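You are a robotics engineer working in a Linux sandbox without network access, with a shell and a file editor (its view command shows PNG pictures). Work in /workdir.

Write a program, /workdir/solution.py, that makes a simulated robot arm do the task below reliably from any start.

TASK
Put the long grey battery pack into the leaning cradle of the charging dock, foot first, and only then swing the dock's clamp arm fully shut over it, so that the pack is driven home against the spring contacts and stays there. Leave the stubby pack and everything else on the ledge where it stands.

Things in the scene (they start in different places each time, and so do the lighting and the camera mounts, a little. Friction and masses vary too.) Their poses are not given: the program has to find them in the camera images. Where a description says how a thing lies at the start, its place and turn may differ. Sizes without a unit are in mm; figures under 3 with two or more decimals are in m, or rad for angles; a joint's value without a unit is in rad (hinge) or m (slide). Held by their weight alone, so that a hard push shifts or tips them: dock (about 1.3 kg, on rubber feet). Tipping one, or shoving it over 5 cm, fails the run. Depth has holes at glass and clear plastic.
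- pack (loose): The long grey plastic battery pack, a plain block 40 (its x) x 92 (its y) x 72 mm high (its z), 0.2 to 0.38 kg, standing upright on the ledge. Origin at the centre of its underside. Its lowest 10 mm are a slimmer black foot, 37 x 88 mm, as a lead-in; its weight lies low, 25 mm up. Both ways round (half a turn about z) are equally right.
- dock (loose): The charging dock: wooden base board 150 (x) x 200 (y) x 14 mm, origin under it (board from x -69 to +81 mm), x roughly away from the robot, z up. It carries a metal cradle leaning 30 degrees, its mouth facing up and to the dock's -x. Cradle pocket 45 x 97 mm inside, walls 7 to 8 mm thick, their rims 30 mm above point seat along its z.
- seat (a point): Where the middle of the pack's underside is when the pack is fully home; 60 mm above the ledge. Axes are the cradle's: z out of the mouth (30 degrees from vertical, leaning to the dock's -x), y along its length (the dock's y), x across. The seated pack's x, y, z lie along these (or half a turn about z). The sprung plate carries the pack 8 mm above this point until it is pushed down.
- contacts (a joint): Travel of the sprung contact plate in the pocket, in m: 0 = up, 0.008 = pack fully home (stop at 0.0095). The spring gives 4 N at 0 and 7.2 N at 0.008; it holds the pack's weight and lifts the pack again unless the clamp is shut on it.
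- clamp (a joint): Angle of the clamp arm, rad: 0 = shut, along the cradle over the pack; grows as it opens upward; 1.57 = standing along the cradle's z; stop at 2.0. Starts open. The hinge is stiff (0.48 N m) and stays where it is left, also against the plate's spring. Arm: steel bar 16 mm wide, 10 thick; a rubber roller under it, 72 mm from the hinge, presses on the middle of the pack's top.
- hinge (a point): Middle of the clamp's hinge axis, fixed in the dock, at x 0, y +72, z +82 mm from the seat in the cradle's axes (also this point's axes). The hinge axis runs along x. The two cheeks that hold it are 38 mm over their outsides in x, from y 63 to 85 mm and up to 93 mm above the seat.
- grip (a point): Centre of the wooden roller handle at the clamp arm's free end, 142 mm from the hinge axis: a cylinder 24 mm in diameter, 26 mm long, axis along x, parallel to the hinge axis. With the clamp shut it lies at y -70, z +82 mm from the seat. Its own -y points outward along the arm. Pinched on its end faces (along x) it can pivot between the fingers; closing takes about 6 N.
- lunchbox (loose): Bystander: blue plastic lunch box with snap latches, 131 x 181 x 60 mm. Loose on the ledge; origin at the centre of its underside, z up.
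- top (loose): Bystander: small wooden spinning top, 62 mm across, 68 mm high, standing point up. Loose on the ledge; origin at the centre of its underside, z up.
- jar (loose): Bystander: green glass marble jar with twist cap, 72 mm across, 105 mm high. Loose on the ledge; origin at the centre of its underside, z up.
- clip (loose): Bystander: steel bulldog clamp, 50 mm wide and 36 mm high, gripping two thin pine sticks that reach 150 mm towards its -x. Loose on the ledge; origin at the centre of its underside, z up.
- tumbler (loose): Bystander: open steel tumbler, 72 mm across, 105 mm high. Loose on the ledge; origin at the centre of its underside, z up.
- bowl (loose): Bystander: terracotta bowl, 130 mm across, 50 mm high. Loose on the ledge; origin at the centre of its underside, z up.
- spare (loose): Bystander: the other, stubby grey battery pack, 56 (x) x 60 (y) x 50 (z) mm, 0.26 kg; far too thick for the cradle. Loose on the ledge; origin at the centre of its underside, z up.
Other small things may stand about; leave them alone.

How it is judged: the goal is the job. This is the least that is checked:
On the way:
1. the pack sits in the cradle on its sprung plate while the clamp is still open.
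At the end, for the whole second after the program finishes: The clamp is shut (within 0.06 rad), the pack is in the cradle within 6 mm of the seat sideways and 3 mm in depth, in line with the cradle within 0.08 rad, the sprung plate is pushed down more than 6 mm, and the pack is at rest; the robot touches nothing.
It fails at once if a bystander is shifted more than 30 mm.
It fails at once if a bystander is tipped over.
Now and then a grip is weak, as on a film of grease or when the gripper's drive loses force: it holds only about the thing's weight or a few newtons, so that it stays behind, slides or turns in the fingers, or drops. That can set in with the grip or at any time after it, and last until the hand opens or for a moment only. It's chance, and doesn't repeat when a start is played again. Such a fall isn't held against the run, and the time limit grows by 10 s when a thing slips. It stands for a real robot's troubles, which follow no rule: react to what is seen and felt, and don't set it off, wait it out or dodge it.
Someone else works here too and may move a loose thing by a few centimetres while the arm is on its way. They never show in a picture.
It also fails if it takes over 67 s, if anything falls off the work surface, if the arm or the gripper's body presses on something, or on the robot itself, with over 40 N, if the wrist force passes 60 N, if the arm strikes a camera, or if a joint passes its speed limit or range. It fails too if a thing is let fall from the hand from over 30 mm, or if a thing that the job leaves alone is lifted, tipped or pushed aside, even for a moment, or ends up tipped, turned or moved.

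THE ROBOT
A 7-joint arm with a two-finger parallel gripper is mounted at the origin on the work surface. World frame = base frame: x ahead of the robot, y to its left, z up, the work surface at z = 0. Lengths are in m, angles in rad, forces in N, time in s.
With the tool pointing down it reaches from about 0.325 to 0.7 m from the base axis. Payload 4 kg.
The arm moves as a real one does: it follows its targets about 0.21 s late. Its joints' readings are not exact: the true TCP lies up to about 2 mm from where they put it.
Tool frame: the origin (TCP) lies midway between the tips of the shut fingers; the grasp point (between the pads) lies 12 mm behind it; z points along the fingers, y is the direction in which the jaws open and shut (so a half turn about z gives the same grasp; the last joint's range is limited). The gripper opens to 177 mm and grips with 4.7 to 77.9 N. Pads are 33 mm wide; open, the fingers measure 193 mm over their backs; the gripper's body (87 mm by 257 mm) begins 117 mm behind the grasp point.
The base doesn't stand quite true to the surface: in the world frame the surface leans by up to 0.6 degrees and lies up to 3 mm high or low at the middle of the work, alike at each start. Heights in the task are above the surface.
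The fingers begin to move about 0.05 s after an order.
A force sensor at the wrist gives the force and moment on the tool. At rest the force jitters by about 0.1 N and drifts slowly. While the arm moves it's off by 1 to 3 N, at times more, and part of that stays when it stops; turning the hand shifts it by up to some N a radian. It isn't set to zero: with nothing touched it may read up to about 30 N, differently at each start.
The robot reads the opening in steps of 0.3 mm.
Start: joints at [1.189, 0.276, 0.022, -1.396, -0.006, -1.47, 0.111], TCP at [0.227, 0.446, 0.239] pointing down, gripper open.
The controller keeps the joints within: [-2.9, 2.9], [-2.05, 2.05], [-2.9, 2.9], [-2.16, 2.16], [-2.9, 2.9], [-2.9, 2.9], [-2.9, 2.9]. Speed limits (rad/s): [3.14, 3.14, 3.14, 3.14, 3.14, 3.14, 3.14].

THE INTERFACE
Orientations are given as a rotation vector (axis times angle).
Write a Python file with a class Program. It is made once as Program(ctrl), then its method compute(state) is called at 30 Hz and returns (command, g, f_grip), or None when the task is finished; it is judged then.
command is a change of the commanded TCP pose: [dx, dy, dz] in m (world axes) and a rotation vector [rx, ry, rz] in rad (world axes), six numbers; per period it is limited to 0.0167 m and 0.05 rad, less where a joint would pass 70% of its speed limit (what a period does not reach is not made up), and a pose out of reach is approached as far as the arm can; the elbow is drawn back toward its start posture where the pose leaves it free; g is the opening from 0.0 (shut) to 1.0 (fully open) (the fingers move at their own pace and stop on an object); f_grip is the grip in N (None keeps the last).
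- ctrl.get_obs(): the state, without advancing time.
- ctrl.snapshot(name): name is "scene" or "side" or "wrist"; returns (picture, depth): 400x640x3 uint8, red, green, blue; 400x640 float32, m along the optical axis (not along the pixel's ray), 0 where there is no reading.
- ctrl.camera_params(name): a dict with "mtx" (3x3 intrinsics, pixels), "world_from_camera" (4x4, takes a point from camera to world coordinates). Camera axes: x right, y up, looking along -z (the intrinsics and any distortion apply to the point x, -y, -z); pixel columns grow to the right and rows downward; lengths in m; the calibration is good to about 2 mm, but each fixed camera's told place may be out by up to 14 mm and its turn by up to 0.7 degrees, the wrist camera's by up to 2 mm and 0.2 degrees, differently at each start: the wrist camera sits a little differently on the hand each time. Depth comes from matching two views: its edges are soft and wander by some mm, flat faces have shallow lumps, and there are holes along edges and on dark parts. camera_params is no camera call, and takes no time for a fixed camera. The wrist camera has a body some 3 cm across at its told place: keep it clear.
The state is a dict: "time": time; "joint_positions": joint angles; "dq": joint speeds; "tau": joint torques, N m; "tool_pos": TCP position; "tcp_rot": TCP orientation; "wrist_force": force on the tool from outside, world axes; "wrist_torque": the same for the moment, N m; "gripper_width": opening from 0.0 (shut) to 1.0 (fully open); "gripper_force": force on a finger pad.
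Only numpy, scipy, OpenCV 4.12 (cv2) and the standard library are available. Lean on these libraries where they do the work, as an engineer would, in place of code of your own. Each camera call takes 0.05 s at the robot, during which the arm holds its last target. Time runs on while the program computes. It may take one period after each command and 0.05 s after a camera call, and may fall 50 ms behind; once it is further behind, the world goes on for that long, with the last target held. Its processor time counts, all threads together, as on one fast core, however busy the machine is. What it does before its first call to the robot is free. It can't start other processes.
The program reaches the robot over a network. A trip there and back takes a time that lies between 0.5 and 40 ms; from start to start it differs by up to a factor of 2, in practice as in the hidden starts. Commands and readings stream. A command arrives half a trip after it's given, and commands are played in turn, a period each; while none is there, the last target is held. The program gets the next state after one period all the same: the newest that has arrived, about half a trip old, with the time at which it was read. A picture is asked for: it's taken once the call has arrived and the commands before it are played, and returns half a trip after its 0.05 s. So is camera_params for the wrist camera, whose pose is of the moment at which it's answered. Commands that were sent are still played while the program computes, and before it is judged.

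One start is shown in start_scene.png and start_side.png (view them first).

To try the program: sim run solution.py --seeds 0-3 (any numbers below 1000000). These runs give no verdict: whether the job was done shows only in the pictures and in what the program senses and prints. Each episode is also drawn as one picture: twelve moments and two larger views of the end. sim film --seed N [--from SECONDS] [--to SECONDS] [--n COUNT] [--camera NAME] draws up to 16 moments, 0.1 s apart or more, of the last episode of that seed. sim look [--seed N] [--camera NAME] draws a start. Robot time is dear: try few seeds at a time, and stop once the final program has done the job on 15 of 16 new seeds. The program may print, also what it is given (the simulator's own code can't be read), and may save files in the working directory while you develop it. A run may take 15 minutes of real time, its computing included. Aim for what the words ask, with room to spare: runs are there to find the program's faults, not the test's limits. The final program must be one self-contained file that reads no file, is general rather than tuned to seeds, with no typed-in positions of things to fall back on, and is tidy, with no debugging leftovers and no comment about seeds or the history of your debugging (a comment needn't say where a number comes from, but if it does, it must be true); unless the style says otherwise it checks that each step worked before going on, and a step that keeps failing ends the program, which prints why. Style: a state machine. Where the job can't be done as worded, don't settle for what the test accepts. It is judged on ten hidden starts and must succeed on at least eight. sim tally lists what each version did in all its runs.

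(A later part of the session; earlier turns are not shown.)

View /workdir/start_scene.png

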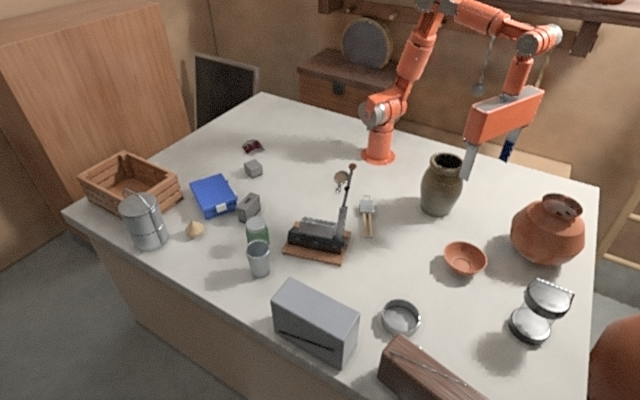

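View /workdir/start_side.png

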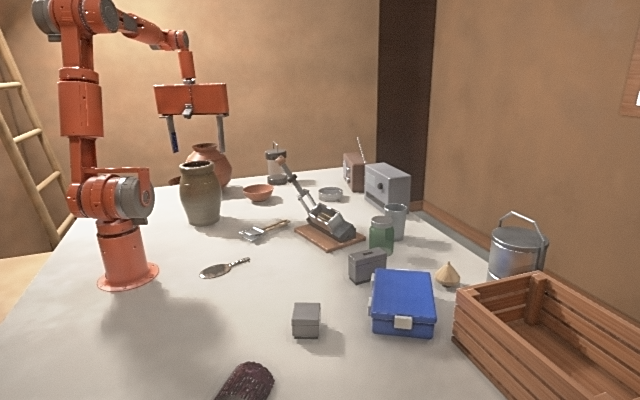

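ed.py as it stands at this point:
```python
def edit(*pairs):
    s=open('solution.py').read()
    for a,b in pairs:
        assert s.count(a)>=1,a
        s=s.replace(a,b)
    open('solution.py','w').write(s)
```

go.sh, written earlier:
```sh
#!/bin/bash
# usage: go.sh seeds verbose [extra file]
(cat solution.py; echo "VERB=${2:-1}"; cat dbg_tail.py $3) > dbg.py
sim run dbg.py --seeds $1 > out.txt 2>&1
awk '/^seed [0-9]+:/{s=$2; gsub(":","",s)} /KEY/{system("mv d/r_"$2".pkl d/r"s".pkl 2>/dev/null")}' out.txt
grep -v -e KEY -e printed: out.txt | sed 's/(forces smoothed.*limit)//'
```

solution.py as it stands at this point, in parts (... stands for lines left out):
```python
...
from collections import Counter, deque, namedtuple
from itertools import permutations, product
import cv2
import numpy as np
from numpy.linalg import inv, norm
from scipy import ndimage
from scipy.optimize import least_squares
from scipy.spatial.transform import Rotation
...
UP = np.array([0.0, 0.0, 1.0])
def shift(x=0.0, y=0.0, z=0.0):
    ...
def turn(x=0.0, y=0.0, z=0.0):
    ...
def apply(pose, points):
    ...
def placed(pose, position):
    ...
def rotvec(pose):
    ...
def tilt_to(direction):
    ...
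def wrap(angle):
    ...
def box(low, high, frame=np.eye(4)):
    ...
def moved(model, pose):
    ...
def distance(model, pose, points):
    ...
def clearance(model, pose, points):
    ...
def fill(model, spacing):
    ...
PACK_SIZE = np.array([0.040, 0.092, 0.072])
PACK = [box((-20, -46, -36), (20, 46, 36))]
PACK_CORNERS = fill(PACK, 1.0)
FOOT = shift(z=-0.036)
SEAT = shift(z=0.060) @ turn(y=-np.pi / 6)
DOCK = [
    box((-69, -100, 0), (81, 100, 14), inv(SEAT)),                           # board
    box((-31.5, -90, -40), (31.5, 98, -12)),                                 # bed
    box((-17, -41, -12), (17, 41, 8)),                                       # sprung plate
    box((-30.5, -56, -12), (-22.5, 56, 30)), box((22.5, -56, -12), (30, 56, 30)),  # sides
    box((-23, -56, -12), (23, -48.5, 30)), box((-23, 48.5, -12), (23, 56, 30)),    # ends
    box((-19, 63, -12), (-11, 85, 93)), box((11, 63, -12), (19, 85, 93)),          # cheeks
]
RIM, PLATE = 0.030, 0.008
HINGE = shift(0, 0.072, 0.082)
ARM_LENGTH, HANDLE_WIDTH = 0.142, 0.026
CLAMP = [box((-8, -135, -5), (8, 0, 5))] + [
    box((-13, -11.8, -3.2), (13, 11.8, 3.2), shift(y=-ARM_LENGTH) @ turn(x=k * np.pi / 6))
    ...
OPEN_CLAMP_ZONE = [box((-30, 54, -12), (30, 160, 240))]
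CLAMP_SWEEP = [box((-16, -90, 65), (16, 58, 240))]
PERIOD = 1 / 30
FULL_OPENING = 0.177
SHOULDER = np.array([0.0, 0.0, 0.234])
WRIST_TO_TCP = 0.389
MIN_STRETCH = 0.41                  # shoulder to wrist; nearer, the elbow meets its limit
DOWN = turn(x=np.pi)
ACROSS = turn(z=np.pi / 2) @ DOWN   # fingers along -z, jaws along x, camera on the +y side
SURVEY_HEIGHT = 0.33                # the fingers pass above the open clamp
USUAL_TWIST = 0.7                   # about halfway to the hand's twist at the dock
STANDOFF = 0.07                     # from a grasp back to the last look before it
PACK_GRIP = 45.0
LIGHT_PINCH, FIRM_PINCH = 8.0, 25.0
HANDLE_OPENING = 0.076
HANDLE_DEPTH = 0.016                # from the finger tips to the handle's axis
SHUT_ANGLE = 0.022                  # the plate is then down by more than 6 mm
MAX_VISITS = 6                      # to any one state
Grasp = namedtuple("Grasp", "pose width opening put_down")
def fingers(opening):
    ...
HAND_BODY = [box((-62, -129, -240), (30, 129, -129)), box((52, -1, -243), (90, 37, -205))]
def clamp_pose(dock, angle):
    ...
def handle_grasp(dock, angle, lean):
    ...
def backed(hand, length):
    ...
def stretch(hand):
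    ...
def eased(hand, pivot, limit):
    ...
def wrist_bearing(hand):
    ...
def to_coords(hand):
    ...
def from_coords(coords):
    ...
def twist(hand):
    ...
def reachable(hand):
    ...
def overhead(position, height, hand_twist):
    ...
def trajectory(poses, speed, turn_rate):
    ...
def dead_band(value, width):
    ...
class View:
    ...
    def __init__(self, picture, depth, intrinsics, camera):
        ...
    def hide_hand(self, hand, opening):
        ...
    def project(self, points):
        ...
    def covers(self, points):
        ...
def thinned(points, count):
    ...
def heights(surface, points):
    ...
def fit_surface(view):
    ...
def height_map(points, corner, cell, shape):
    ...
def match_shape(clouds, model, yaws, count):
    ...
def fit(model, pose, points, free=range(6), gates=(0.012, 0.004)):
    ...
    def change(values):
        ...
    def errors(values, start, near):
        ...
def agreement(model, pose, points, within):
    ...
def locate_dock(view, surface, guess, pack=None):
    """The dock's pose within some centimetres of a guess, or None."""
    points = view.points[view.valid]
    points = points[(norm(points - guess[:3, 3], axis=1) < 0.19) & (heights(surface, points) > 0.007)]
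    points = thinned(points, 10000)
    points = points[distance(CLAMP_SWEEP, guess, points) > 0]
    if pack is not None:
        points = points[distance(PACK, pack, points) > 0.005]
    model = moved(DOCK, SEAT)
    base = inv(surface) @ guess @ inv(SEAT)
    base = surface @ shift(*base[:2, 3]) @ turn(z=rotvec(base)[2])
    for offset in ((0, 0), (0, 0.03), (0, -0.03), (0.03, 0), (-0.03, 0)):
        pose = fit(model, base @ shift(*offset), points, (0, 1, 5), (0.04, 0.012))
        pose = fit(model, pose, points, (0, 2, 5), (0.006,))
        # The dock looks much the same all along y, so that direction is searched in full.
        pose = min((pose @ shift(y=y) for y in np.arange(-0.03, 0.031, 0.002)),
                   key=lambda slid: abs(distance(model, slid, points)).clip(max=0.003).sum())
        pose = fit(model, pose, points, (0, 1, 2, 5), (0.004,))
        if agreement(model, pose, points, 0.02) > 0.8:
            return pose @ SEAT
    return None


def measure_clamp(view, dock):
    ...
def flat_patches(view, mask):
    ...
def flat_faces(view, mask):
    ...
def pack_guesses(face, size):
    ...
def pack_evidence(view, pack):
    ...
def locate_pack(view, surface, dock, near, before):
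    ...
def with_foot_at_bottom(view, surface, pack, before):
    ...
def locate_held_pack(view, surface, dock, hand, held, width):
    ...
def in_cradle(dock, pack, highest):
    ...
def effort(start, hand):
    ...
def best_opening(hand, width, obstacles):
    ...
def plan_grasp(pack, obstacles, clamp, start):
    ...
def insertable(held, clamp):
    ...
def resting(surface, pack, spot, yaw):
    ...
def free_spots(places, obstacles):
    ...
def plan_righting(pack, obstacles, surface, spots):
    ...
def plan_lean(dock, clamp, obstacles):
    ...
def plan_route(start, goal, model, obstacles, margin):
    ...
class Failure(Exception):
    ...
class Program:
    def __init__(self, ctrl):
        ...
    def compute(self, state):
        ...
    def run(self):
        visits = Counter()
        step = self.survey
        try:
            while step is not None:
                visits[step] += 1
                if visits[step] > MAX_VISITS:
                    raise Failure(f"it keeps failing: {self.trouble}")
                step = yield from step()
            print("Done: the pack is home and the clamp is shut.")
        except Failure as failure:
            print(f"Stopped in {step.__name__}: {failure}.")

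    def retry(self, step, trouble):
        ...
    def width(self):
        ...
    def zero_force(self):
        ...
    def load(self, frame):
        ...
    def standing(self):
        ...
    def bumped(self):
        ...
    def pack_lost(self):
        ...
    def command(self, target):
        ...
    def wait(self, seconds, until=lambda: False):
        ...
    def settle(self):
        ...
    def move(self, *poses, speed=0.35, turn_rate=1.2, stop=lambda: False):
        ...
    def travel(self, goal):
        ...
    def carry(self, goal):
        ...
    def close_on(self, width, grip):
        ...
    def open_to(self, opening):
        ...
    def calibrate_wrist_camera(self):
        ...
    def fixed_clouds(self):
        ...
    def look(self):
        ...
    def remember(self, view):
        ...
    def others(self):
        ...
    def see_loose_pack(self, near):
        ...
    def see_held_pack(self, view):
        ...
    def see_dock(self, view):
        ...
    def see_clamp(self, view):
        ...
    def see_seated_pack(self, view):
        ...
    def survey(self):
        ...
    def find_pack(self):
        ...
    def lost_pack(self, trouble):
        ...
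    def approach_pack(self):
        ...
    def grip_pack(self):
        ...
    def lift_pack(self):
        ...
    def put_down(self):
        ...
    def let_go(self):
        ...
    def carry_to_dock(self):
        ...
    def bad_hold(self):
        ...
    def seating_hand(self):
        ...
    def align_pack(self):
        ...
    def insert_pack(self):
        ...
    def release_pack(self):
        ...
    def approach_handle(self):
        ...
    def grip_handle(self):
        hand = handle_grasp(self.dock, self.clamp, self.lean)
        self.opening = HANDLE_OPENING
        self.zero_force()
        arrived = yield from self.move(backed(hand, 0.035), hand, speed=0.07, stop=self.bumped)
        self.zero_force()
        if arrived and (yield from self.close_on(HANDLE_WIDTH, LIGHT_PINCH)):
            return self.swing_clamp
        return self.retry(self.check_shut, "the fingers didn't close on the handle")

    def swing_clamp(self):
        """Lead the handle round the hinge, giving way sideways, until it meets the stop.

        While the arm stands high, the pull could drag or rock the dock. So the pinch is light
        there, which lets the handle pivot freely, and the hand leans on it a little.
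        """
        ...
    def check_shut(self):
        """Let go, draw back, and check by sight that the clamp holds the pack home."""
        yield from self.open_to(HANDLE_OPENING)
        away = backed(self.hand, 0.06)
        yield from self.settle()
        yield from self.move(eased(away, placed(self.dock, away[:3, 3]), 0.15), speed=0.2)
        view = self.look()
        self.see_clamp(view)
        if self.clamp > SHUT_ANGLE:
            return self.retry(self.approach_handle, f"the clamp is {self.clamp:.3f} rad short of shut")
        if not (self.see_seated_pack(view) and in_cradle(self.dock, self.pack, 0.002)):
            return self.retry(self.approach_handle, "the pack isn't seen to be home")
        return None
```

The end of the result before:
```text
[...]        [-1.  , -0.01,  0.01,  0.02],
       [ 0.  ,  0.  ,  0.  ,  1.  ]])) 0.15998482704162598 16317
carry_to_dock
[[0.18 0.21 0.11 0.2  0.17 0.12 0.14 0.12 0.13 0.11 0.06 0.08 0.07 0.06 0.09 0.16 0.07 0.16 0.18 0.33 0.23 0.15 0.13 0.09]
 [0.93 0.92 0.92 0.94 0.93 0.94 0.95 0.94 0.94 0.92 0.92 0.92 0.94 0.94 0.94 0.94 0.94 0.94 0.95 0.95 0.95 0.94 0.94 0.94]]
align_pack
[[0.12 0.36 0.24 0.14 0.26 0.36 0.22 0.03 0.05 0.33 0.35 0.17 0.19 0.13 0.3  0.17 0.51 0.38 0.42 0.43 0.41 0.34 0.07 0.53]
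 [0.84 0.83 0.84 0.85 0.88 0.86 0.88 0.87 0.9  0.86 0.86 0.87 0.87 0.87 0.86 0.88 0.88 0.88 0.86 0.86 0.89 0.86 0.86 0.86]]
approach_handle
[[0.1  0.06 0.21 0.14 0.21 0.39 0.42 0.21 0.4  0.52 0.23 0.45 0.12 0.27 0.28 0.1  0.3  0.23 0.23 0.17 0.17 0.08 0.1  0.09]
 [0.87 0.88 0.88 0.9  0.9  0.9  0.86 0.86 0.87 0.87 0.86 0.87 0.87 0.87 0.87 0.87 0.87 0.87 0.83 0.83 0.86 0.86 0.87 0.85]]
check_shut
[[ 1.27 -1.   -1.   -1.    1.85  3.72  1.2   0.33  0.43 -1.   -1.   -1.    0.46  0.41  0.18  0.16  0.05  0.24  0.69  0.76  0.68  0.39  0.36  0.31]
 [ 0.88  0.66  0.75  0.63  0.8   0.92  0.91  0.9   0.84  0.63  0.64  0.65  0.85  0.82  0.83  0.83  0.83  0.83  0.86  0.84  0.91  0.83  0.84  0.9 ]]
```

```bash
cd /workdir; python3 - <<'E'
from ed import edit
edit(("agreement(model, pose, points, 0.02) > 0.8:","agreement(model, pose, points, 0.02) > 0.76:"))
E
cat > inj2.py <<'E'
def _inj(s,r):
    if not hasattr(s,'tdrop'): s.tdrop=None; s.frac=np.random.default_rng(s.key).uniform(0,3); s.over=False
    if s.tdrop is None and s.cur=='swing_clamp' and s.state['time']-s.t0>s.frac:
        s.tdrop=s.state['time']; print('INJECT slack at',s.frac)
    if s.tdrop and s.cur!='swing_clamp': s.over=True
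    if s.tdrop and not s.over: return r[0],(0.028/.177 if s.state['time']-s.tdrop<0.5 else 0),4.7
    return r
Program.inject=_inj
E
./go.sh 21-23 1 inj2.py | grep -v -e survey -e _pack -e drawn
```

```text
seed 21: ran (31.37 s, 0.97 s of it while the program computed)
  peaks : {'wrist_N': 12.33, 'joint_speed': 0.29}
    12.4 carry_to_dock dock [699.5  88.8  -1.6  -0.5   0.3 -13.9] clamp 1.652 [0.99, 0.94, '[ 1.4 -0.9 -0.  -0.1]']
    19.1 approach_handle dock [700.   87.5  -1.7  -0.5   0.3 -13.4] clamp 1.671 [0.87, '[ 0.7 -1.2 -0.5  0.4]']
    21.2 grip_handle load [ 0.7 -0.5 -0.1] w 0.0261 []
    INJECT slack at 0.09132542676969269
    28.1 swing_clamp load [-0.6 -1.3  8.8] w 0.0252 []
    29.9 check_shut dock [699.3  89.   -1.6  -0.5   0.3 -13.8] clamp 0.003 foot [-0.2 -0.4  0.6 -0.1  0.1  0.9] [0.86, '[-0.9  1.3  0.6 -0.3]', 0.94]
    Done: the pack is home and the clamp is shut.
    qmax [1.19 0.57 0.28 1.86 0.47 1.86 0.88]
seed 22: ran (38.86 s, 0.96 s of it while the program computed)
  peaks : {'wrist_N': 18.31, 'joint_speed': 0.37}
    14.8 carry_to_dock dock [604.9 162.7  -1.5  -0.3   0.3   7.8] clamp 1.922 [0.99, 0.94, '[ 1.8 -2.3 -1.2  0.2]']
    21.5 approach_handle dock [605.7 162.1  -1.6  -0.3   0.3   8.1] clamp 1.936 [0.88, '[ 0.6 -0.7 -0.4  0.3]']
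    23.7 grip_handle load [2.  0.3 2.8] w 0.0258 []
    INJECT slack at 0.48821859714656524
    24.8 s: the handle slipped or jammed; going on with check_shut.
    24.8 swing_clamp load [0.1 0.4 0.1] w 0.0126 []
    26.8 s: the clamp is 1.922 rad short of shut; going on with approach_handle.
    26.8 check_shut dock [605.2 161.6  -1.4  -0.3   0.3   7.9] clamp 1.922 foot [ 0.7  0.4  8.1 -0.3  0.2 -0.5] [0.84, '[-0.4 -0.4  0.5 -0.2]']
    27.8 approach_handle dock [605.2 162.2  -1.6  -0.3   0.3   8.2] clamp 1.922 [0.88, '[-0.   0.6 -0.2  0.3]']
    30.0 grip_handle load [0.2 0.1 1.2] w 0.0258 []
    35.5 swing_clamp load [-1.4 -0.9 15.3] w 0.0258 []
    37.4 check_shut dock [604.  162.2  -1.4  -0.3   0.3   8.6] clamp -0.0 foot [-0.6 -1.6  0.4 -0.1  0.6  0.4] [0.88, '[-0.9  0.2  0.7  0.4]', 0.94]
    Done: the pack is home and the clamp is shut.
    qmax [1.19 0.34 0.38 2.03 0.43 1.73 1.41]
seed 23: ran (44.48 s, 1.23 s of it while the program computed)
  peaks : {'wrist_N': 15.94, 'joint_speed': 0.41}; upsets: ['pack was moved 27 mm at 4.4 s']
    11.6 s: the pack slipped as it was lifted; going on with let_go.
    13.4 let_go pack [ 535.1 -106.5   38.2   -0.1    0.7   57.3] 0.064 [0.97]
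    20.7 carry_to_dock dock [674.7 -20.4   0.8  -0.4   0.5  -0.5] clamp 1.949 [0.99, 0.93, '[ 2.4 -2.4 -1.3  0.3]']
    27.7 approach_handle dock [675.3 -21.2   1.1  -0.4   0.5  -0.4] clamp 1.956 [0.85, '[ 0.7 -0.8 -0.   0.1]']
    29.8 grip_handle load [ 0.1 -0.5  1.6] w 0.0258 []
    INJECT slack at 2.7082723099252046
    33.2 s: the handle slipped or jammed; going on with check_shut.
    33.2 swing_clamp load [-0.2 -1.2  0.2] w 0.0126 []
    35.1 s: the clamp is 0.755 rad short of shut; going on with approach_handle.
    35.1 check_shut dock [674.  -21.    0.9  -0.4   0.5   0.1] clamp 0.755 foot [ 0.3 -0.3  8.2 -0.4 -0.1 -1.3] [0.87, '[-1.2  0.2  0.4  0.5]']
    36.3 approach_handle dock [674.3 -21.9   0.9  -0.4   0.5   0.5] clamp 0.765 [0.87, '[ 0.2 -0.9 -0.1  0.3]']
    38.5 grip_handle load [-2.   0.1  2.6] w 0.0258 []
    41.2 swing_clamp load [-3.4  1.9 13.5] w 0.0258 []
    43.0 check_shut dock [673.6 -20.7   0.7  -0.4   0.5   0.1] clamp 0.001 foot [ 0.3 -2.1  0.4 -0.1 -0.1 -0. ] [0.86, '[-0.6  1.2  0.2 -0.3]', 0.94]
    Done: the pack is home and the clamp is shut.
    qmax [1.19 0.53 0.27 1.88 0.29 1.78 1.77]
3 run
```

```bash
cd /workdir; python3 - <<'E'
from ed import edit
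edit(('''            print("Done: the pack is home and the clamp is shut.")
''',''),
('''"the pack isn't seen to be home")
''','''"the pack isn't seen to be home")
        gap = (inv(self.dock) @ self.pack @ FOOT)[2, 3]
        print(f"Done: clamp at {self.clamp:.3f} rad, pack {1000 * gap:.1f} mm above its seat.")
'''))
E
awk 'length>100{print FILENAME": "FNR": "length}' solution.py; sed -n '/^# -* planning/,$p' solution.py
```

```text
solution.py: 305: 101
solution.py: 319: 101
solution.py: 357: 102
solution.py: 541: 101
solution.py: 782: 103
solution.py: 794: 101
solution.py: 805: 102
solution.py: 822: 102
solution.py: 1120: 103
# ------------------------------------------------------------------------------ planning

def effort(start, hand):
    """How far the hand has to turn to get to a pose, and from there to the dock."""
    return abs(twist(hand) - twist(start)) + abs(twist(hand) - USUAL_TWIST)


def best_opening(hand, width, obstacles):
    """The opening that leaves most room around a grasp, as (room, opening)."""
    body = min(clearance(HAND_BODY, backed(hand, back), obstacles) for back in (0, STANDOFF)) - 0.015
    near = obstacles[norm(obstacles - hand[:3, 3], axis=1) < 0.17]
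    return max((min(gap, body, clearance(fingers(width + 2 * gap), hand, near)), width + 2 * gap)
               for gap in (0.012, 0.008, 0.005))


def plan_grasp(pack, obstacles, clamp, start):
    """A grasp across the pack from its top, with which it can be inserted; or None."""
    options = []
    for flip, along, tips in product((0, np.pi), (0, -0.015, 0.012), (0.040, 0.047, 0.054)):
        hold = FOOT @ shift(0, along, tips) @ ACROSS
        hand = pack @ turn(z=flip) @ hold
        if reachable(hand) and hand[2, 2] < -0.7 and insertable(inv(hold), clamp):
            room, opening = best_opening(hand, PACK_SIZE[0], obstacles)
            merit = room - 0.3 * abs(along) - 0.4 * tips - 0.002 * effort(start, hand)
            if room > 0.003:
                options.append((merit, Grasp(hand, PACK_SIZE[0], opening, None)))
    return max(options, key=lambda option: option[0])[1] if options else None


def insertable(held, clamp):
    """Whether a pack held like this goes in with the hand clear of the open clamp."""
    hand = shift(z=PLATE) @ inv(held @ FOOT)
    arm = apply(clamp_pose(np.eye(4), clamp), fill(CLAMP, 0.01))
    return held[2, 2] < -np.cos(0.35) and clearance(HAND_BODY, hand, arm) > 0.009


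def resting(surface, pack, spot, yaw):
    """The pack set squarely on its lowest face at a spot, turned about the vertical."""
    axis = abs(pack[2, :3]).argmax()
    level = turn(*-tilt_to(pack[:3, axis] * np.sign(pack[2, axis]))) @ placed(pack, 0)
    return surface @ shift(*spot[:2], PACK_SIZE[axis] / 2) @ turn(z=yaw) @ level


def free_spots(places, obstacles):
    """The roomiest few spots on the surface around some places, best near the first."""
    grid = np.array(list(product(np.arange(-0.15, 0.16, 0.05), repeat=2)))
    spots, near = np.vstack([grid + place[:2] for place in places]), places[0][:2]
    spots = spots[abs(norm(spots, axis=1) - 0.52) < 0.12]
    merits = [norm(obstacles[:, :2] - spot, axis=1).min(initial=0.13) - 0.1 * norm(spot - near)
              for spot in spots]
    return spots[np.argsort(merits)[::-1][:5]]


def plan_righting(pack, obstacles, surface, spots):
    """A grasp and a put-down that give a fallen pack a quarter turn towards upright.

    Where there is no room or reach for that, the pack is first laid down somewhere better.
    """
    picks = []
    holds = [(lean, 0.0) for lean in np.radians((45, -45, 30, -30, 60, -60, 0))]
    for axis, sign, (lean, aside) in product(range(3), (1, -1), holds + [(0, 0.02), (0, -0.02)]):
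        jaw = sign * pack[:3, axis]
        if abs(jaw[2]) > 0.6:
            continue
        side = np.cross(UP, jaw) / norm(jaw[:2])
        hand = pack.copy()
        hand[:3, :3] = np.column_stack([side, jaw, np.cross(side, jaw)])
        hand = hand @ shift(aside, 0, -0.002) @ turn(y=lean)
        room, opening = best_opening(hand, PACK_SIZE[axis], obstacles)
        if room < 0.003 or not (reachable(hand) and reachable(backed(hand, STANDOFF))):
            continue
        grasp = Grasp(hand, PACK_SIZE[axis], opening, None)
        picks.append((10 + abs(lean) + 20 * abs(aside) - 100 * room, grasp, pack))
        turned = turn(*-np.sign(lean) * np.pi / 2 * jaw) @ pack
        if turned[2, 2] > pack[2, 2] + 0.2:
            picks.append((abs(abs(lean) - np.pi / 4) - 100 * room, grasp, turned))
    for _, grasp, turned in sorted(picks, key=lambda pick: pick[0]):
        options = []
        for spot, yaw in product(spots, np.arange(12) * np.pi / 6):
            rest = resting(surface, turned, spot, yaw)
            hand = rest @ inv(pack) @ grasp.pose
            model = HAND_BODY + fingers(grasp.opening) + moved(PACK, inv(hand) @ rest)
            if (reachable(hand) and reachable(backed(hand, STANDOFF))
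                    and clearance(model, hand, obstacles) > 0.02
                    and clearance(HAND_BODY, backed(hand, STANDOFF), obstacles) > 0.02):
                # A lying pack is easiest to right when its top points across the arm.
                radial = abs(rest[:2, 2] @ spot) / norm(spot)
                options.append((effort(grasp.pose, hand) + 10 * radial, rest))
        if options:
            return grasp._replace(put_down=min(options, key=lambda option: option[0])[1])
    return None


def plan_lean(dock, clamp, obstacles):
    """The least lean of the hand that keeps the elbow off its limit throughout the swing."""
    options = [(0.0, 0.0)]
    for lean in np.arange(0, 0.61, 0.15):
        hands = [handle_grasp(dock, angle, lean) for angle in np.linspace(0, clamp, 6)]
        if all(clearance(HAND_BODY, hand, obstacles) > 0.015 for hand in hands):
            options.append((min(MIN_STRETCH, *map(stretch, hands)) - 0.01 * lean, lean))
    return max(options)[1]


def plan_route(start, goal, model, obstacles, margin):
    """Up, across and down, no higher than it takes to pass the obstacles with a margin."""
    first, last = to_coords(start), to_coords(goal)
    margin = min(margin, clearance(model, goal, obstacles) - 0.003)
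    for level in np.arange(min(first[2], last[2], SURVEY_HEIGHT), SURVEY_HEIGHT + 0.04, 0.015):
        first[2], last[2] = max(first[2], level), max(last[2], level)
        if all(clearance(model, from_coords(coords), obstacles) > margin
               for coords in np.linspace(first, last, 16)):
            break
    return from_coords(first), from_coords(last), goal


# ------------------------------------------------------------------------- state machine

class Failure(Exception):
    """The job can't go on."""


class Program:
    def __init__(self, ctrl):
        self.ctrl = ctrl
        self.state = self.hand = self.target = None
        self.recent_hands = deque(maxlen=4)
        self.opening, self.grip = FULL_OPENING, PACK_GRIP
        self.force, self.force_zero = np.zeros(3), np.zeros(3)
        self.intrinsics = self.mount = self.surface = None
        self.obstacles = np.empty((0, 3))
        self.dock = self.clamp = self.pack = self.home = None
        self.grasp = self.held = self.lean = None
        self.places_to_look = []
        self.nudge = np.zeros(2)
        self.trouble = ""
        self.machine = self.run()

    def compute(self, state):
        self.state = state
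        self.hand = shift(*state["tool_pos"]) @ turn(*state["tcp_rot"])
        self.recent_hands.append(self.hand)
        self.force += 0.6 * (state["wrist_force"] - self.force)
        return next(self.machine, None)

    def run(self):
        visits = Counter()
        step = self.survey
        try:
            while step is not None:
                visits[step] += 1
                if visits[step] > MAX_VISITS:
                    raise Failure(f"it keeps failing: {self.trouble}")
                step = yield from step()
        except Failure as failure:
            print(f"Stopped in {step.__name__}: {failure}.")

    def retry(self, step, trouble):
        self.trouble = trouble
        print(f"{self.state['time']:.1f} s: {trouble}; going on with {step.__name__}.")
        return step

    # Motion and touch.

    @property
    def width(self):
        return self.state["gripper_width"] * FULL_OPENING

    def zero_force(self):
        self.force_zero = self.force.copy()

    def load(self, frame):
        """The force on the tool since it was zeroed, in a frame's axes."""
        return (self.force - self.force_zero) @ frame[:3, :3]

    def standing(self):
        drift = inv(self.recent_hands[0]) @ self.hand
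        return norm(drift[:3, 3]) < 0.0006 and norm(rotvec(drift)) < 0.002

    def bumped(self):
        return self.load(self.hand)[2] < -8

    def pack_lost(self):
        return self.width < self.grasp.width - 0.008

    def command(self, target):
        step = np.r_[target[:3, 3] - self.target[:3, 3], rotvec(target @ inv(self.target))]
        step /= max(1, norm(step[:3]) / 0.0165, norm(step[3:]) / 0.049)
        self.target = placed(turn(*step[3:]) @ self.target, self.target[:3, 3] + step[:3])
        return step, self.opening / FULL_OPENING, self.grip

    def wait(self, seconds, until=lambda: False):
        for _ in range(round(seconds / PERIOD)):
            if until():
                return
            yield self.command(self.target)

    def settle(self):
        """Wait for the arm to stand, and count further commands from where it then is."""
        yield from self.wait(0.25)
        yield from self.wait(1.0, self.standing)
        self.target = self.hand

    def move(self, *poses, speed=0.35, turn_rate=1.2, stop=lambda: False):
        """Pass through poses and settle. Returns False if `stop` cut the move short."""
        for _ in range(3):
            for pose in trajectory((self.target, *poses), speed, turn_rate):
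                if stop():
                    yield self.command(self.hand)
                    yield from self.settle()
                    return False
                yield self.command(pose)
            yield from self.settle()
            # The controller drops what a period doesn't reach, so make that up.
            poses = poses[-1:]
            error = inv(self.hand) @ poses[0]
            if norm(error[:3, 3]) < 0.005 and norm(rotvec(error)) < 0.02:
                break
        return True

    def travel(self, goal):
        route = plan_route(self.hand, goal, HAND_BODY + fingers(self.opening), self.obstacles, 0.03)
        yield from self.move(*route)

    def carry(self, goal):
        """Travel with the pack. Returns whether it is still in the hand."""
        model = HAND_BODY + fingers(self.width) + moved(PACK, self.held)
        route = plan_route(self.hand, goal, model, self.obstacles, 0.04)
        yield from self.move(*route, speed=0.25, turn_rate=1.0, stop=self.pack_lost)
        return not self.pack_lost()

    def close_on(self, width, grip):
        """Shut the fingers. Returns whether they stopped on something of that width."""
        self.opening, self.grip = 0.0, grip
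        yield from self.wait(1.5, lambda: self.width < width + 0.002)
        yield from self.wait(0.3)
        return abs(self.width - width) < 0.004

    def open_to(self, opening):
        self.opening = opening
        yield from self.wait(1.5, lambda: abs(self.width - opening) < 0.003)
        yield from self.wait(0.1)

    # Sight.

    def calibrate_wrist_camera(self):
        """Find the camera on the hand, and centre it sideways by the open finger pads."""
        params = self.ctrl.camera_params("wrist")
        self.intrinsics, self.mount = params["mtx"], inv(self.hand) @ params["world_from_camera"]
        view = View(*self.ctrl.snapshot("wrist"), self.intrinsics, self.mount)
        x, y, z = view.points[view.solid].T
        pads = [y[(abs(x) < 0.01) & (abs(z + 0.04) < 0.025) & (abs(y - side * self.width / 2) < 0.008)]
                for side in (1, -1)]
        if min(map(len, pads)) > 100:
            self.mount = shift(y=-np.mean([np.median(pad) for pad in pads])) @ self.mount

    def fixed_clouds(self):
        """What the fixed cameras see, with heights counted from the surface."""
        clouds = []
        for name in ("scene", "side"):
            params = self.ctrl.camera_params(name)
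            view = View(*self.ctrl.snapshot(name), params["mtx"], params["world_from_camera"])
            cloud = apply(inv(fit_surface(view)), view.points[view.solid])
            clouds.append(cloud[(abs(cloud[:, 2] - 0.13) < 0.15) & (norm(cloud[:, :2], axis=1) < 1)])
        return clouds

    def look(self):
        view = View(*self.ctrl.snapshot("wrist"), self.intrinsics, self.hand @ self.mount)
        view.hide_hand(self.hand, self.width)
        return view

    def remember(self, view):
        """Replace the obstacles in the part of the scene that a view shows."""
        points = view.points[::2, ::2][view.solid[::2, ::2]]
        points = points[(heights(self.surface, points) > 0.008) & (norm(points[:, :2], axis=1) < 0.9)]
        points = np.vstack([points, self.obstacles[~view.covers(self.obstacles)]])
        voxels = np.floor(points / 0.006) @ (1e6, 1e3, 1)
        self.obstacles = points[np.unique(voxels, return_index=True)[1]]

    def others(self):
        """The obstacles without the pack itself."""
        return self.obstacles[distance(PACK, self.pack, self.obstacles) > 0.007]

    def see_loose_pack(self, near):
        view = self.look()
        if self.pack is not None:
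            self.obstacles = self.others()
        self.remember(view)
        pack = locate_pack(view, self.surface, self.dock, near, self.pack)
        if pack is not None:
            level = resting(self.surface, inv(self.surface) @ pack, pack[:3, 3], 0)
            self.pack = placed(level, pack[:3, 3]) if norm(rotvec(inv(level) @ pack)) < 0.06 else pack
        return pack is not None

    def see_held_pack(self, view):
        """Update the pack's pose in the hand. Returns how far it has slipped, or None."""
        held = locate_held_pack(view, self.surface, self.dock, self.hand, self.held, self.width)
        if held is None or self.pack_lost():
            return None
        slip = norm(apply(held, PACK_CORNERS) - apply(self.held, PACK_CORNERS), axis=1).max()
        self.held, self.pack = held, self.hand @ held
        return slip

    def see_dock(self, view):
        """Update the dock's pose. Returns how far it is from where it was thought to be."""
        for _ in range(3):
            dock = locate_dock(view, self.surface, self.dock, self.pack)
            if dock is not None:
                offset, self.dock = norm(dock[:3, 3] - self.dock[:3, 3]), dock
                return offset
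            view = self.look()
        raise Failure("the wrist camera can't make out the dock")

    def see_clamp(self, view):
        self.see_dock(view)
        self.clamp = measure_clamp(view, self.dock) or measure_clamp(self.look(), self.dock)
        if self.clamp is None:
            raise Failure("the clamp's arm isn't in sight")

    def see_seated_pack(self, view):
        """Update the pack's pose. Returns whether it sits in the cradle."""
        points = apply(inv(self.dock), view.points[view.solid])
        points = points[(abs(points - (0, 0, 0.075)) < (0.04, 0.056, 0.04)).all(1)]
        points = points[distance(CLAMP, clamp_pose(np.eye(4), self.clamp), points) > 0.004]
        relative = fit(PACK, shift(z=PLATE / 2) @ inv(FOOT), points, gates=(0.02, 0.004))
        self.pack = self.dock @ relative
        return (agreement(PACK, relative, points, 0.02) > 0.6
                and in_cradle(self.dock, self.pack, PLATE + 0.005))

    # States.

    def survey(self):
        """Find the dock and the pack roughly, then look at the dock from above."""
        self.target = self.hand
        self.calibrate_wrist_camera()
        clouds = self.fixed_clouds()
        docks = match_shape(clouds, moved(DOCK, SEAT), np.radians(np.arange(-64, 65, 8)), 1)
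        if not docks:
            return self.retry(self.survey, "the dock isn't in sight")
        packs = match_shape(clouds, moved(PACK, inv(FOOT)), np.radians(np.arange(0, 180, 15)), 3)
        self.places_to_look = [pack[:3, 3] for pack in packs]
        self.dock = docks[0] @ SEAT
        tall = np.vstack([cloud[cloud[:, 2] > 0.12] for cloud in clouds])
        self.obstacles = tall[distance(fingers(self.width), self.hand, tall) > 0.03]
        raised = placed(self.hand, (*self.hand[:2, 3], SURVEY_HEIGHT))
        front = (docks[0] @ shift(x=-0.11))[:3, 3]
        yield from self.move(raised, overhead(front, SURVEY_HEIGHT, 0))
        view = self.look()
        self.surface = fit_surface(view)
        self.see_dock(view)
        self.remember(view)
        self.clamp = measure_clamp(view, self.dock)
        if self.clamp is None:
            return self.retry(self.survey, "the clamp's arm isn't in sight")
        if self.clamp < 1.35:
            raise Failure("the clamp isn't open far enough to let the hand in")
        return self.find_pack

    def find_pack(self):
        """Look from above at the next place where the pack may be."""
        if not self.places_to_look:
            clouds, yaws = self.fixed_clouds(), np.radians(np.arange(0, 180, 15))
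            for lying in (np.eye(4), turn(y=np.pi / 2), turn(x=np.pi / 2)):
                model = moved(PACK, resting(np.eye(4), lying, (0, 0), 0))
                self.places_to_look += [pack[:3, 3] for pack in match_shape(clouds, model, yaws, 1)]
        if not self.places_to_look:
            raise Failure("the pack isn't in sight")
        place = self.places_to_look.pop(0)
        self.opening = FULL_OPENING
        yield from self.travel(overhead(place, 0.21, USUAL_TWIST))
        if not self.see_loose_pack(place):
            return self.retry(self.find_pack, "the pack isn't where it was looked for")
        if self.home is None:
            self.home = self.pack[:3, 3]
        return self.approach_pack

    def lost_pack(self, trouble):
        self.places_to_look = [self.hand[:3, 3]]
        return self.retry(self.find_pack, trouble)

    def approach_pack(self):
        """Choose a grasp, stop just short of it, and make sure the pack is still there."""
        if in_cradle(self.dock, self.pack, PLATE + 0.005):
            return self.check_seated
        others = self.others()
        self.grasp = plan_grasp(self.pack, others, self.clamp, self.hand) or plan_righting(
            self.pack, others, self.surface, free_spots([self.pack[:3, 3], self.home], others))
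        if self.grasp is None:
            raise Failure("the pack can't be gripped without touching something else")
        self.opening = self.grasp.opening + 0.03
        yield from self.travel(backed(self.grasp.pose, STANDOFF))
        before = self.pack
        if not self.see_loose_pack(before[:3, 3]):
            return self.lost_pack("the pack has gone")
        if self.pack[:3, 0] @ before[:3, 0] < 0:
            self.pack = self.pack @ turn(z=np.pi)
        hand = self.pack @ inv(before) @ self.grasp.pose
        change = inv(self.grasp.pose) @ hand
        room, opening = best_opening(hand, self.grasp.width, self.others())
        if norm(change[:3, 3]) > 0.008 or norm(rotvec(change)) > 0.12 or room < 0.003:
            return self.retry(self.approach_pack, "the pack or a neighbour has moved")
        self.grasp = self.grasp._replace(pose=hand, opening=opening)
        return self.grip_pack

    def grip_pack(self):
        self.opening = self.grasp.opening
        self.zero_force()
        arrived = yield from self.move(backed(self.grasp.pose, 0.055), self.grasp.pose,
                                       speed=0.07, stop=self.bumped)
        if arrived and (yield from self.close_on(self.grasp.width, PACK_GRIP)):
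            self.held = inv(self.grasp.pose) @ self.pack
            self.obstacles = self.others()
            return self.lift_pack
        return self.retry(self.let_go, "the fingers didn't close on the pack")

    def lift_pack(self):
        """Lift a little, and check that the pack comes along."""
        start = self.hand
        yield from self.move(shift(z=0.02) @ start, speed=0.1)
        slip = self.see_held_pack(self.look())
        if slip is not None and slip < 0.007:
            return self.carry_to_dock if self.grasp.put_down is None else self.put_down
        if not self.pack_lost():
            self.zero_force()
            yield from self.move(start, speed=0.03, stop=self.bumped)
        return self.retry(self.let_go, "the pack slipped as it was lifted")

    def put_down(self):
        """Stand the held pack on the surface, to be gripped afresh."""
        rest = self.grasp.put_down
        carried = yield from self.carry(shift(z=0.025) @ rest @ inv(self.held))
        if not carried:
            return self.lost_pack("the pack fell from the hand")
        self.see_held_pack(self.look())
        self.zero_force()
        hand = rest @ inv(self.held)
        yield from self.move(shift(z=0.012) @ hand, shift(z=-0.004) @ hand, speed=0.025,
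                             stop=lambda: self.load(self.surface)[2] > 4)
        return self.let_go

    def let_go(self):
        place = self.hand[:3, 3]
        yield from self.open_to(self.grasp.opening)
        yield from self.move(backed(self.hand, STANDOFF), speed=0.2)
        yield from self.open_to(self.grasp.opening + 0.03)
        if self.see_loose_pack(place):
            return self.approach_pack
        return self.lost_pack("the pack isn't under the hand")

    def carry_to_dock(self):
        """Stop short of the cradle, where the camera sees past the pack into the pocket."""
        if self.held[0, 1] < 0:
            self.held = self.held @ turn(z=np.pi)
        foot = self.dock @ shift(0, -0.08, RIM + 0.04)
        carried = yield from self.carry(eased(foot @ inv(self.held @ FOOT), foot, 0.2))
        if not carried:
            return self.lost_pack("the pack fell from the hand")
        view = self.look()
        if self.see_held_pack(view) is None or not insertable(self.held, self.clamp):
            return self.bad_hold()
        self.see_dock(view)
        return self.align_pack

    def bad_hold(self):
        if self.pack_lost():
            return self.lost_pack("the pack fell from the hand")
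        spot = free_spots([self.home], self.obstacles)[0]
        self.grasp = self.grasp._replace(put_down=resting(self.surface, self.dock, spot, 0))
        return self.retry(self.put_down, "the pack has turned in the fingers")

    def seating_hand(self):
        """The hand's pose in the dock's frame when the held pack stands on the plate."""
        hand = self.dock @ shift(z=PLATE) @ inv(self.held @ FOOT)
        return inv(self.dock) @ eased(hand, self.dock @ shift(z=RIM - 0.006), 0.1)

    def align_pack(self):
        """Hold the foot just over the mouth, and check that nothing has moved meanwhile."""
        hand = self.dock @ shift(z=RIM + 0.012 - PLATE) @ self.seating_hand()
        self.zero_force()
        yield from self.move(backed(hand, 0.02), hand, speed=0.15,
                             stop=lambda: self.pack_lost() or norm(self.load(self.dock)) > 8)
        view = self.look()
        if self.see_held_pack(view) is None or not insertable(self.held, self.clamp):
            return self.bad_hold()
        unobstructed = self.dock
        if self.see_dock(view) > 0.004:
            return self.retry(self.carry_to_dock, "the dock has moved")
        self.dock = unobstructed
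        if norm((inv(self.dock) @ self.pack @ FOOT)[:2, 3]) > 0.007:
            yield from self.move(backed(self.hand, 0.02))
            return self.retry(self.align_pack, "the pack isn't over the pocket")
        return self.insert_pack

    def insert_pack(self):
        """Lower the pack onto the sprung plate, giving way to the walls."""
        seated = self.seating_hand()
        aim, order = self.nudge.copy(), (inv(self.dock) @ self.hand - seated)[:3, 3]
        self.zero_force()
        for _ in range(round(4 / PERIOD)):
            offset = (inv(self.dock) @ self.hand - seated)[:3, 3]
            load = self.load(self.dock)
            if offset[2] < 0 or load[2] > 9 or self.pack_lost():
                break
            give = np.clip(dead_band(load[:2], 1.5) * 6e-5, -3e-4, 3e-4)
            aim += give
            order[:2] += give + 0.08 * (aim - offset[:2])
            order[2] = max(order[2] - 0.022 * PERIOD, -0.003)
            yield self.command(self.dock @ shift(*order) @ seated)
        yield self.command(self.hand)
        if offset[2] < 0.004 or self.pack_lost():
            return self.release_pack
        self.nudge = np.clip(aim + 0.0015 * load[:2] / max(norm(load[:2]), 1), -0.003, 0.003)
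        yield from self.move(self.dock @ shift(*offset[:2], 0.05) @ seated, speed=0.1)
        self.see_held_pack(self.look())
        return self.retry(self.carry_to_dock, "the pack caught on the cradle")

    def release_pack(self):
        """Let go, draw back, and check that the pack sits on the plate."""
        yield from self.open_to(PACK_SIZE[0] + 0.036)
        yield from self.move(shift(*0.12 * self.dock[:3, 2]) @ self.hand, speed=0.25)
        if self.see_seated_pack(self.look()):
            return self.approach_handle
        self.places_to_look = [self.dock[:3, 3]]
        return self.retry(self.find_pack, "the pack doesn't sit in the cradle")

    def approach_handle(self):
        """Stop just over the handle, and measure the dock and the clamp again."""
        around = self.obstacles[abs(apply(inv(self.dock), self.obstacles)[:, 0]) > 0.06]
        self.lean = plan_lean(self.dock, self.clamp, around)
        self.opening = HANDLE_OPENING
        goal = backed(handle_grasp(self.dock, self.clamp, self.lean), 0.05)
        here, there = inv(self.dock) @ self.hand, inv(self.dock) @ goal
        if abs(here[0, 3]) < 0.015 and abs(here[0, 1]) > 0.98:
            rise = max(there[2, 3] - here[2, 3], 0) * self.dock[:3, 2]
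            yield from self.move(shift(*rise) @ self.hand, goal, speed=0.25)
        else:
            yield from self.travel(goal)
        self.see_clamp(self.look())
        if norm((inv(self.hand) @ handle_grasp(self.dock, self.clamp, self.lean))[:2, 3]) > 0.015:
            return self.retry(self.approach_handle, "the handle isn't under the hand")
        return self.grip_handle

    def grip_handle(self):
        hand = handle_grasp(self.dock, self.clamp, self.lean)
        self.opening = HANDLE_OPENING
        self.zero_force()
        arrived = yield from self.move(backed(hand, 0.035), hand, speed=0.07, stop=self.bumped)
        self.zero_force()
        if arrived and (yield from self.close_on(HANDLE_WIDTH, LIGHT_PINCH)):
            return self.swing_clamp
        return self.retry(self.check_shut, "the fingers didn't close on the handle")

    def swing_clamp(self):
        """Lead the handle round the hinge, giving way sideways, until it meets the stop.

        While the arm stands high, the pull could drag or rock the dock. So the pinch is light
        there, which lets the handle pivot freely, and the hand leans on it a little.
        """
        angle, rate, give = self.clamp, 0.0, np.array([-0.001, 0.002, 0.0])
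        while angle > -0.19:
            handle = (inv(self.dock @ HINGE) @ backed(self.hand, HANDLE_DEPTH))[:3, 3]
            reached = np.arctan2(handle[2], -handle[1])
            arm = clamp_pose(self.dock, reached)
            load = self.load(arm)
            wanted = UP @ arm[:3, :3] * np.interp(reached, (0.5, 1.0), (0.0, 4.0))
            self.grip = float(np.interp(reached, (0.3, 0.7), (FIRM_PINCH, LIGHT_PINCH)))
            if self.width < HANDLE_WIDTH - 0.005 or norm(load) > 25:
                yield self.command(self.hand)
                return self.retry(self.check_shut, "the handle slipped or jammed")
            if reached < 0.06 and load[2] > 11:
                yield self.command(self.hand)
                break
            rate = min(rate + 0.8 * PERIOD, np.clip(2 * (angle + 0.03), 0.065, 0.55))
            angle -= rate * PERIOD
            excess = dead_band(load - wanted, 0.7)
            give = np.clip(give + excess * (8e-5, 4e-5, 0), -0.008, 0.008)
            offset = clamp_pose(self.dock, angle)[:3, :3] @ (give + excess * (4e-4, 1e-4, 0))
            yield self.command(shift(*offset) @ handle_grasp(self.dock, angle, self.lean))
        return self.check_shut

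    def check_shut(self):
        """Let go, draw back, and check by sight that the clamp holds the pack home."""
        yield from self.open_to(HANDLE_OPENING)
        away = backed(self.hand, 0.06)
        yield from self.settle()
        yield from self.move(eased(away, placed(self.dock, away[:3, 3]), 0.15), speed=0.2)
        view = self.look()
        self.see_clamp(view)
        if self.clamp > SHUT_ANGLE:
            return self.retry(self.approach_handle, f"the clamp is {self.clamp:.3f} rad short of shut")
        if not (self.see_seated_pack(view) and in_cradle(self.dock, self.pack, 0.002)):
            return self.retry(self.approach_handle, "the pack isn't seen to be home")
        gap = (inv(self.dock) @ self.pack @ FOOT)[2, 3]
        print(f"Done: clamp at {self.clamp:.3f} rad, pack {1000 * gap:.1f} mm above its seat.")
        return None
```

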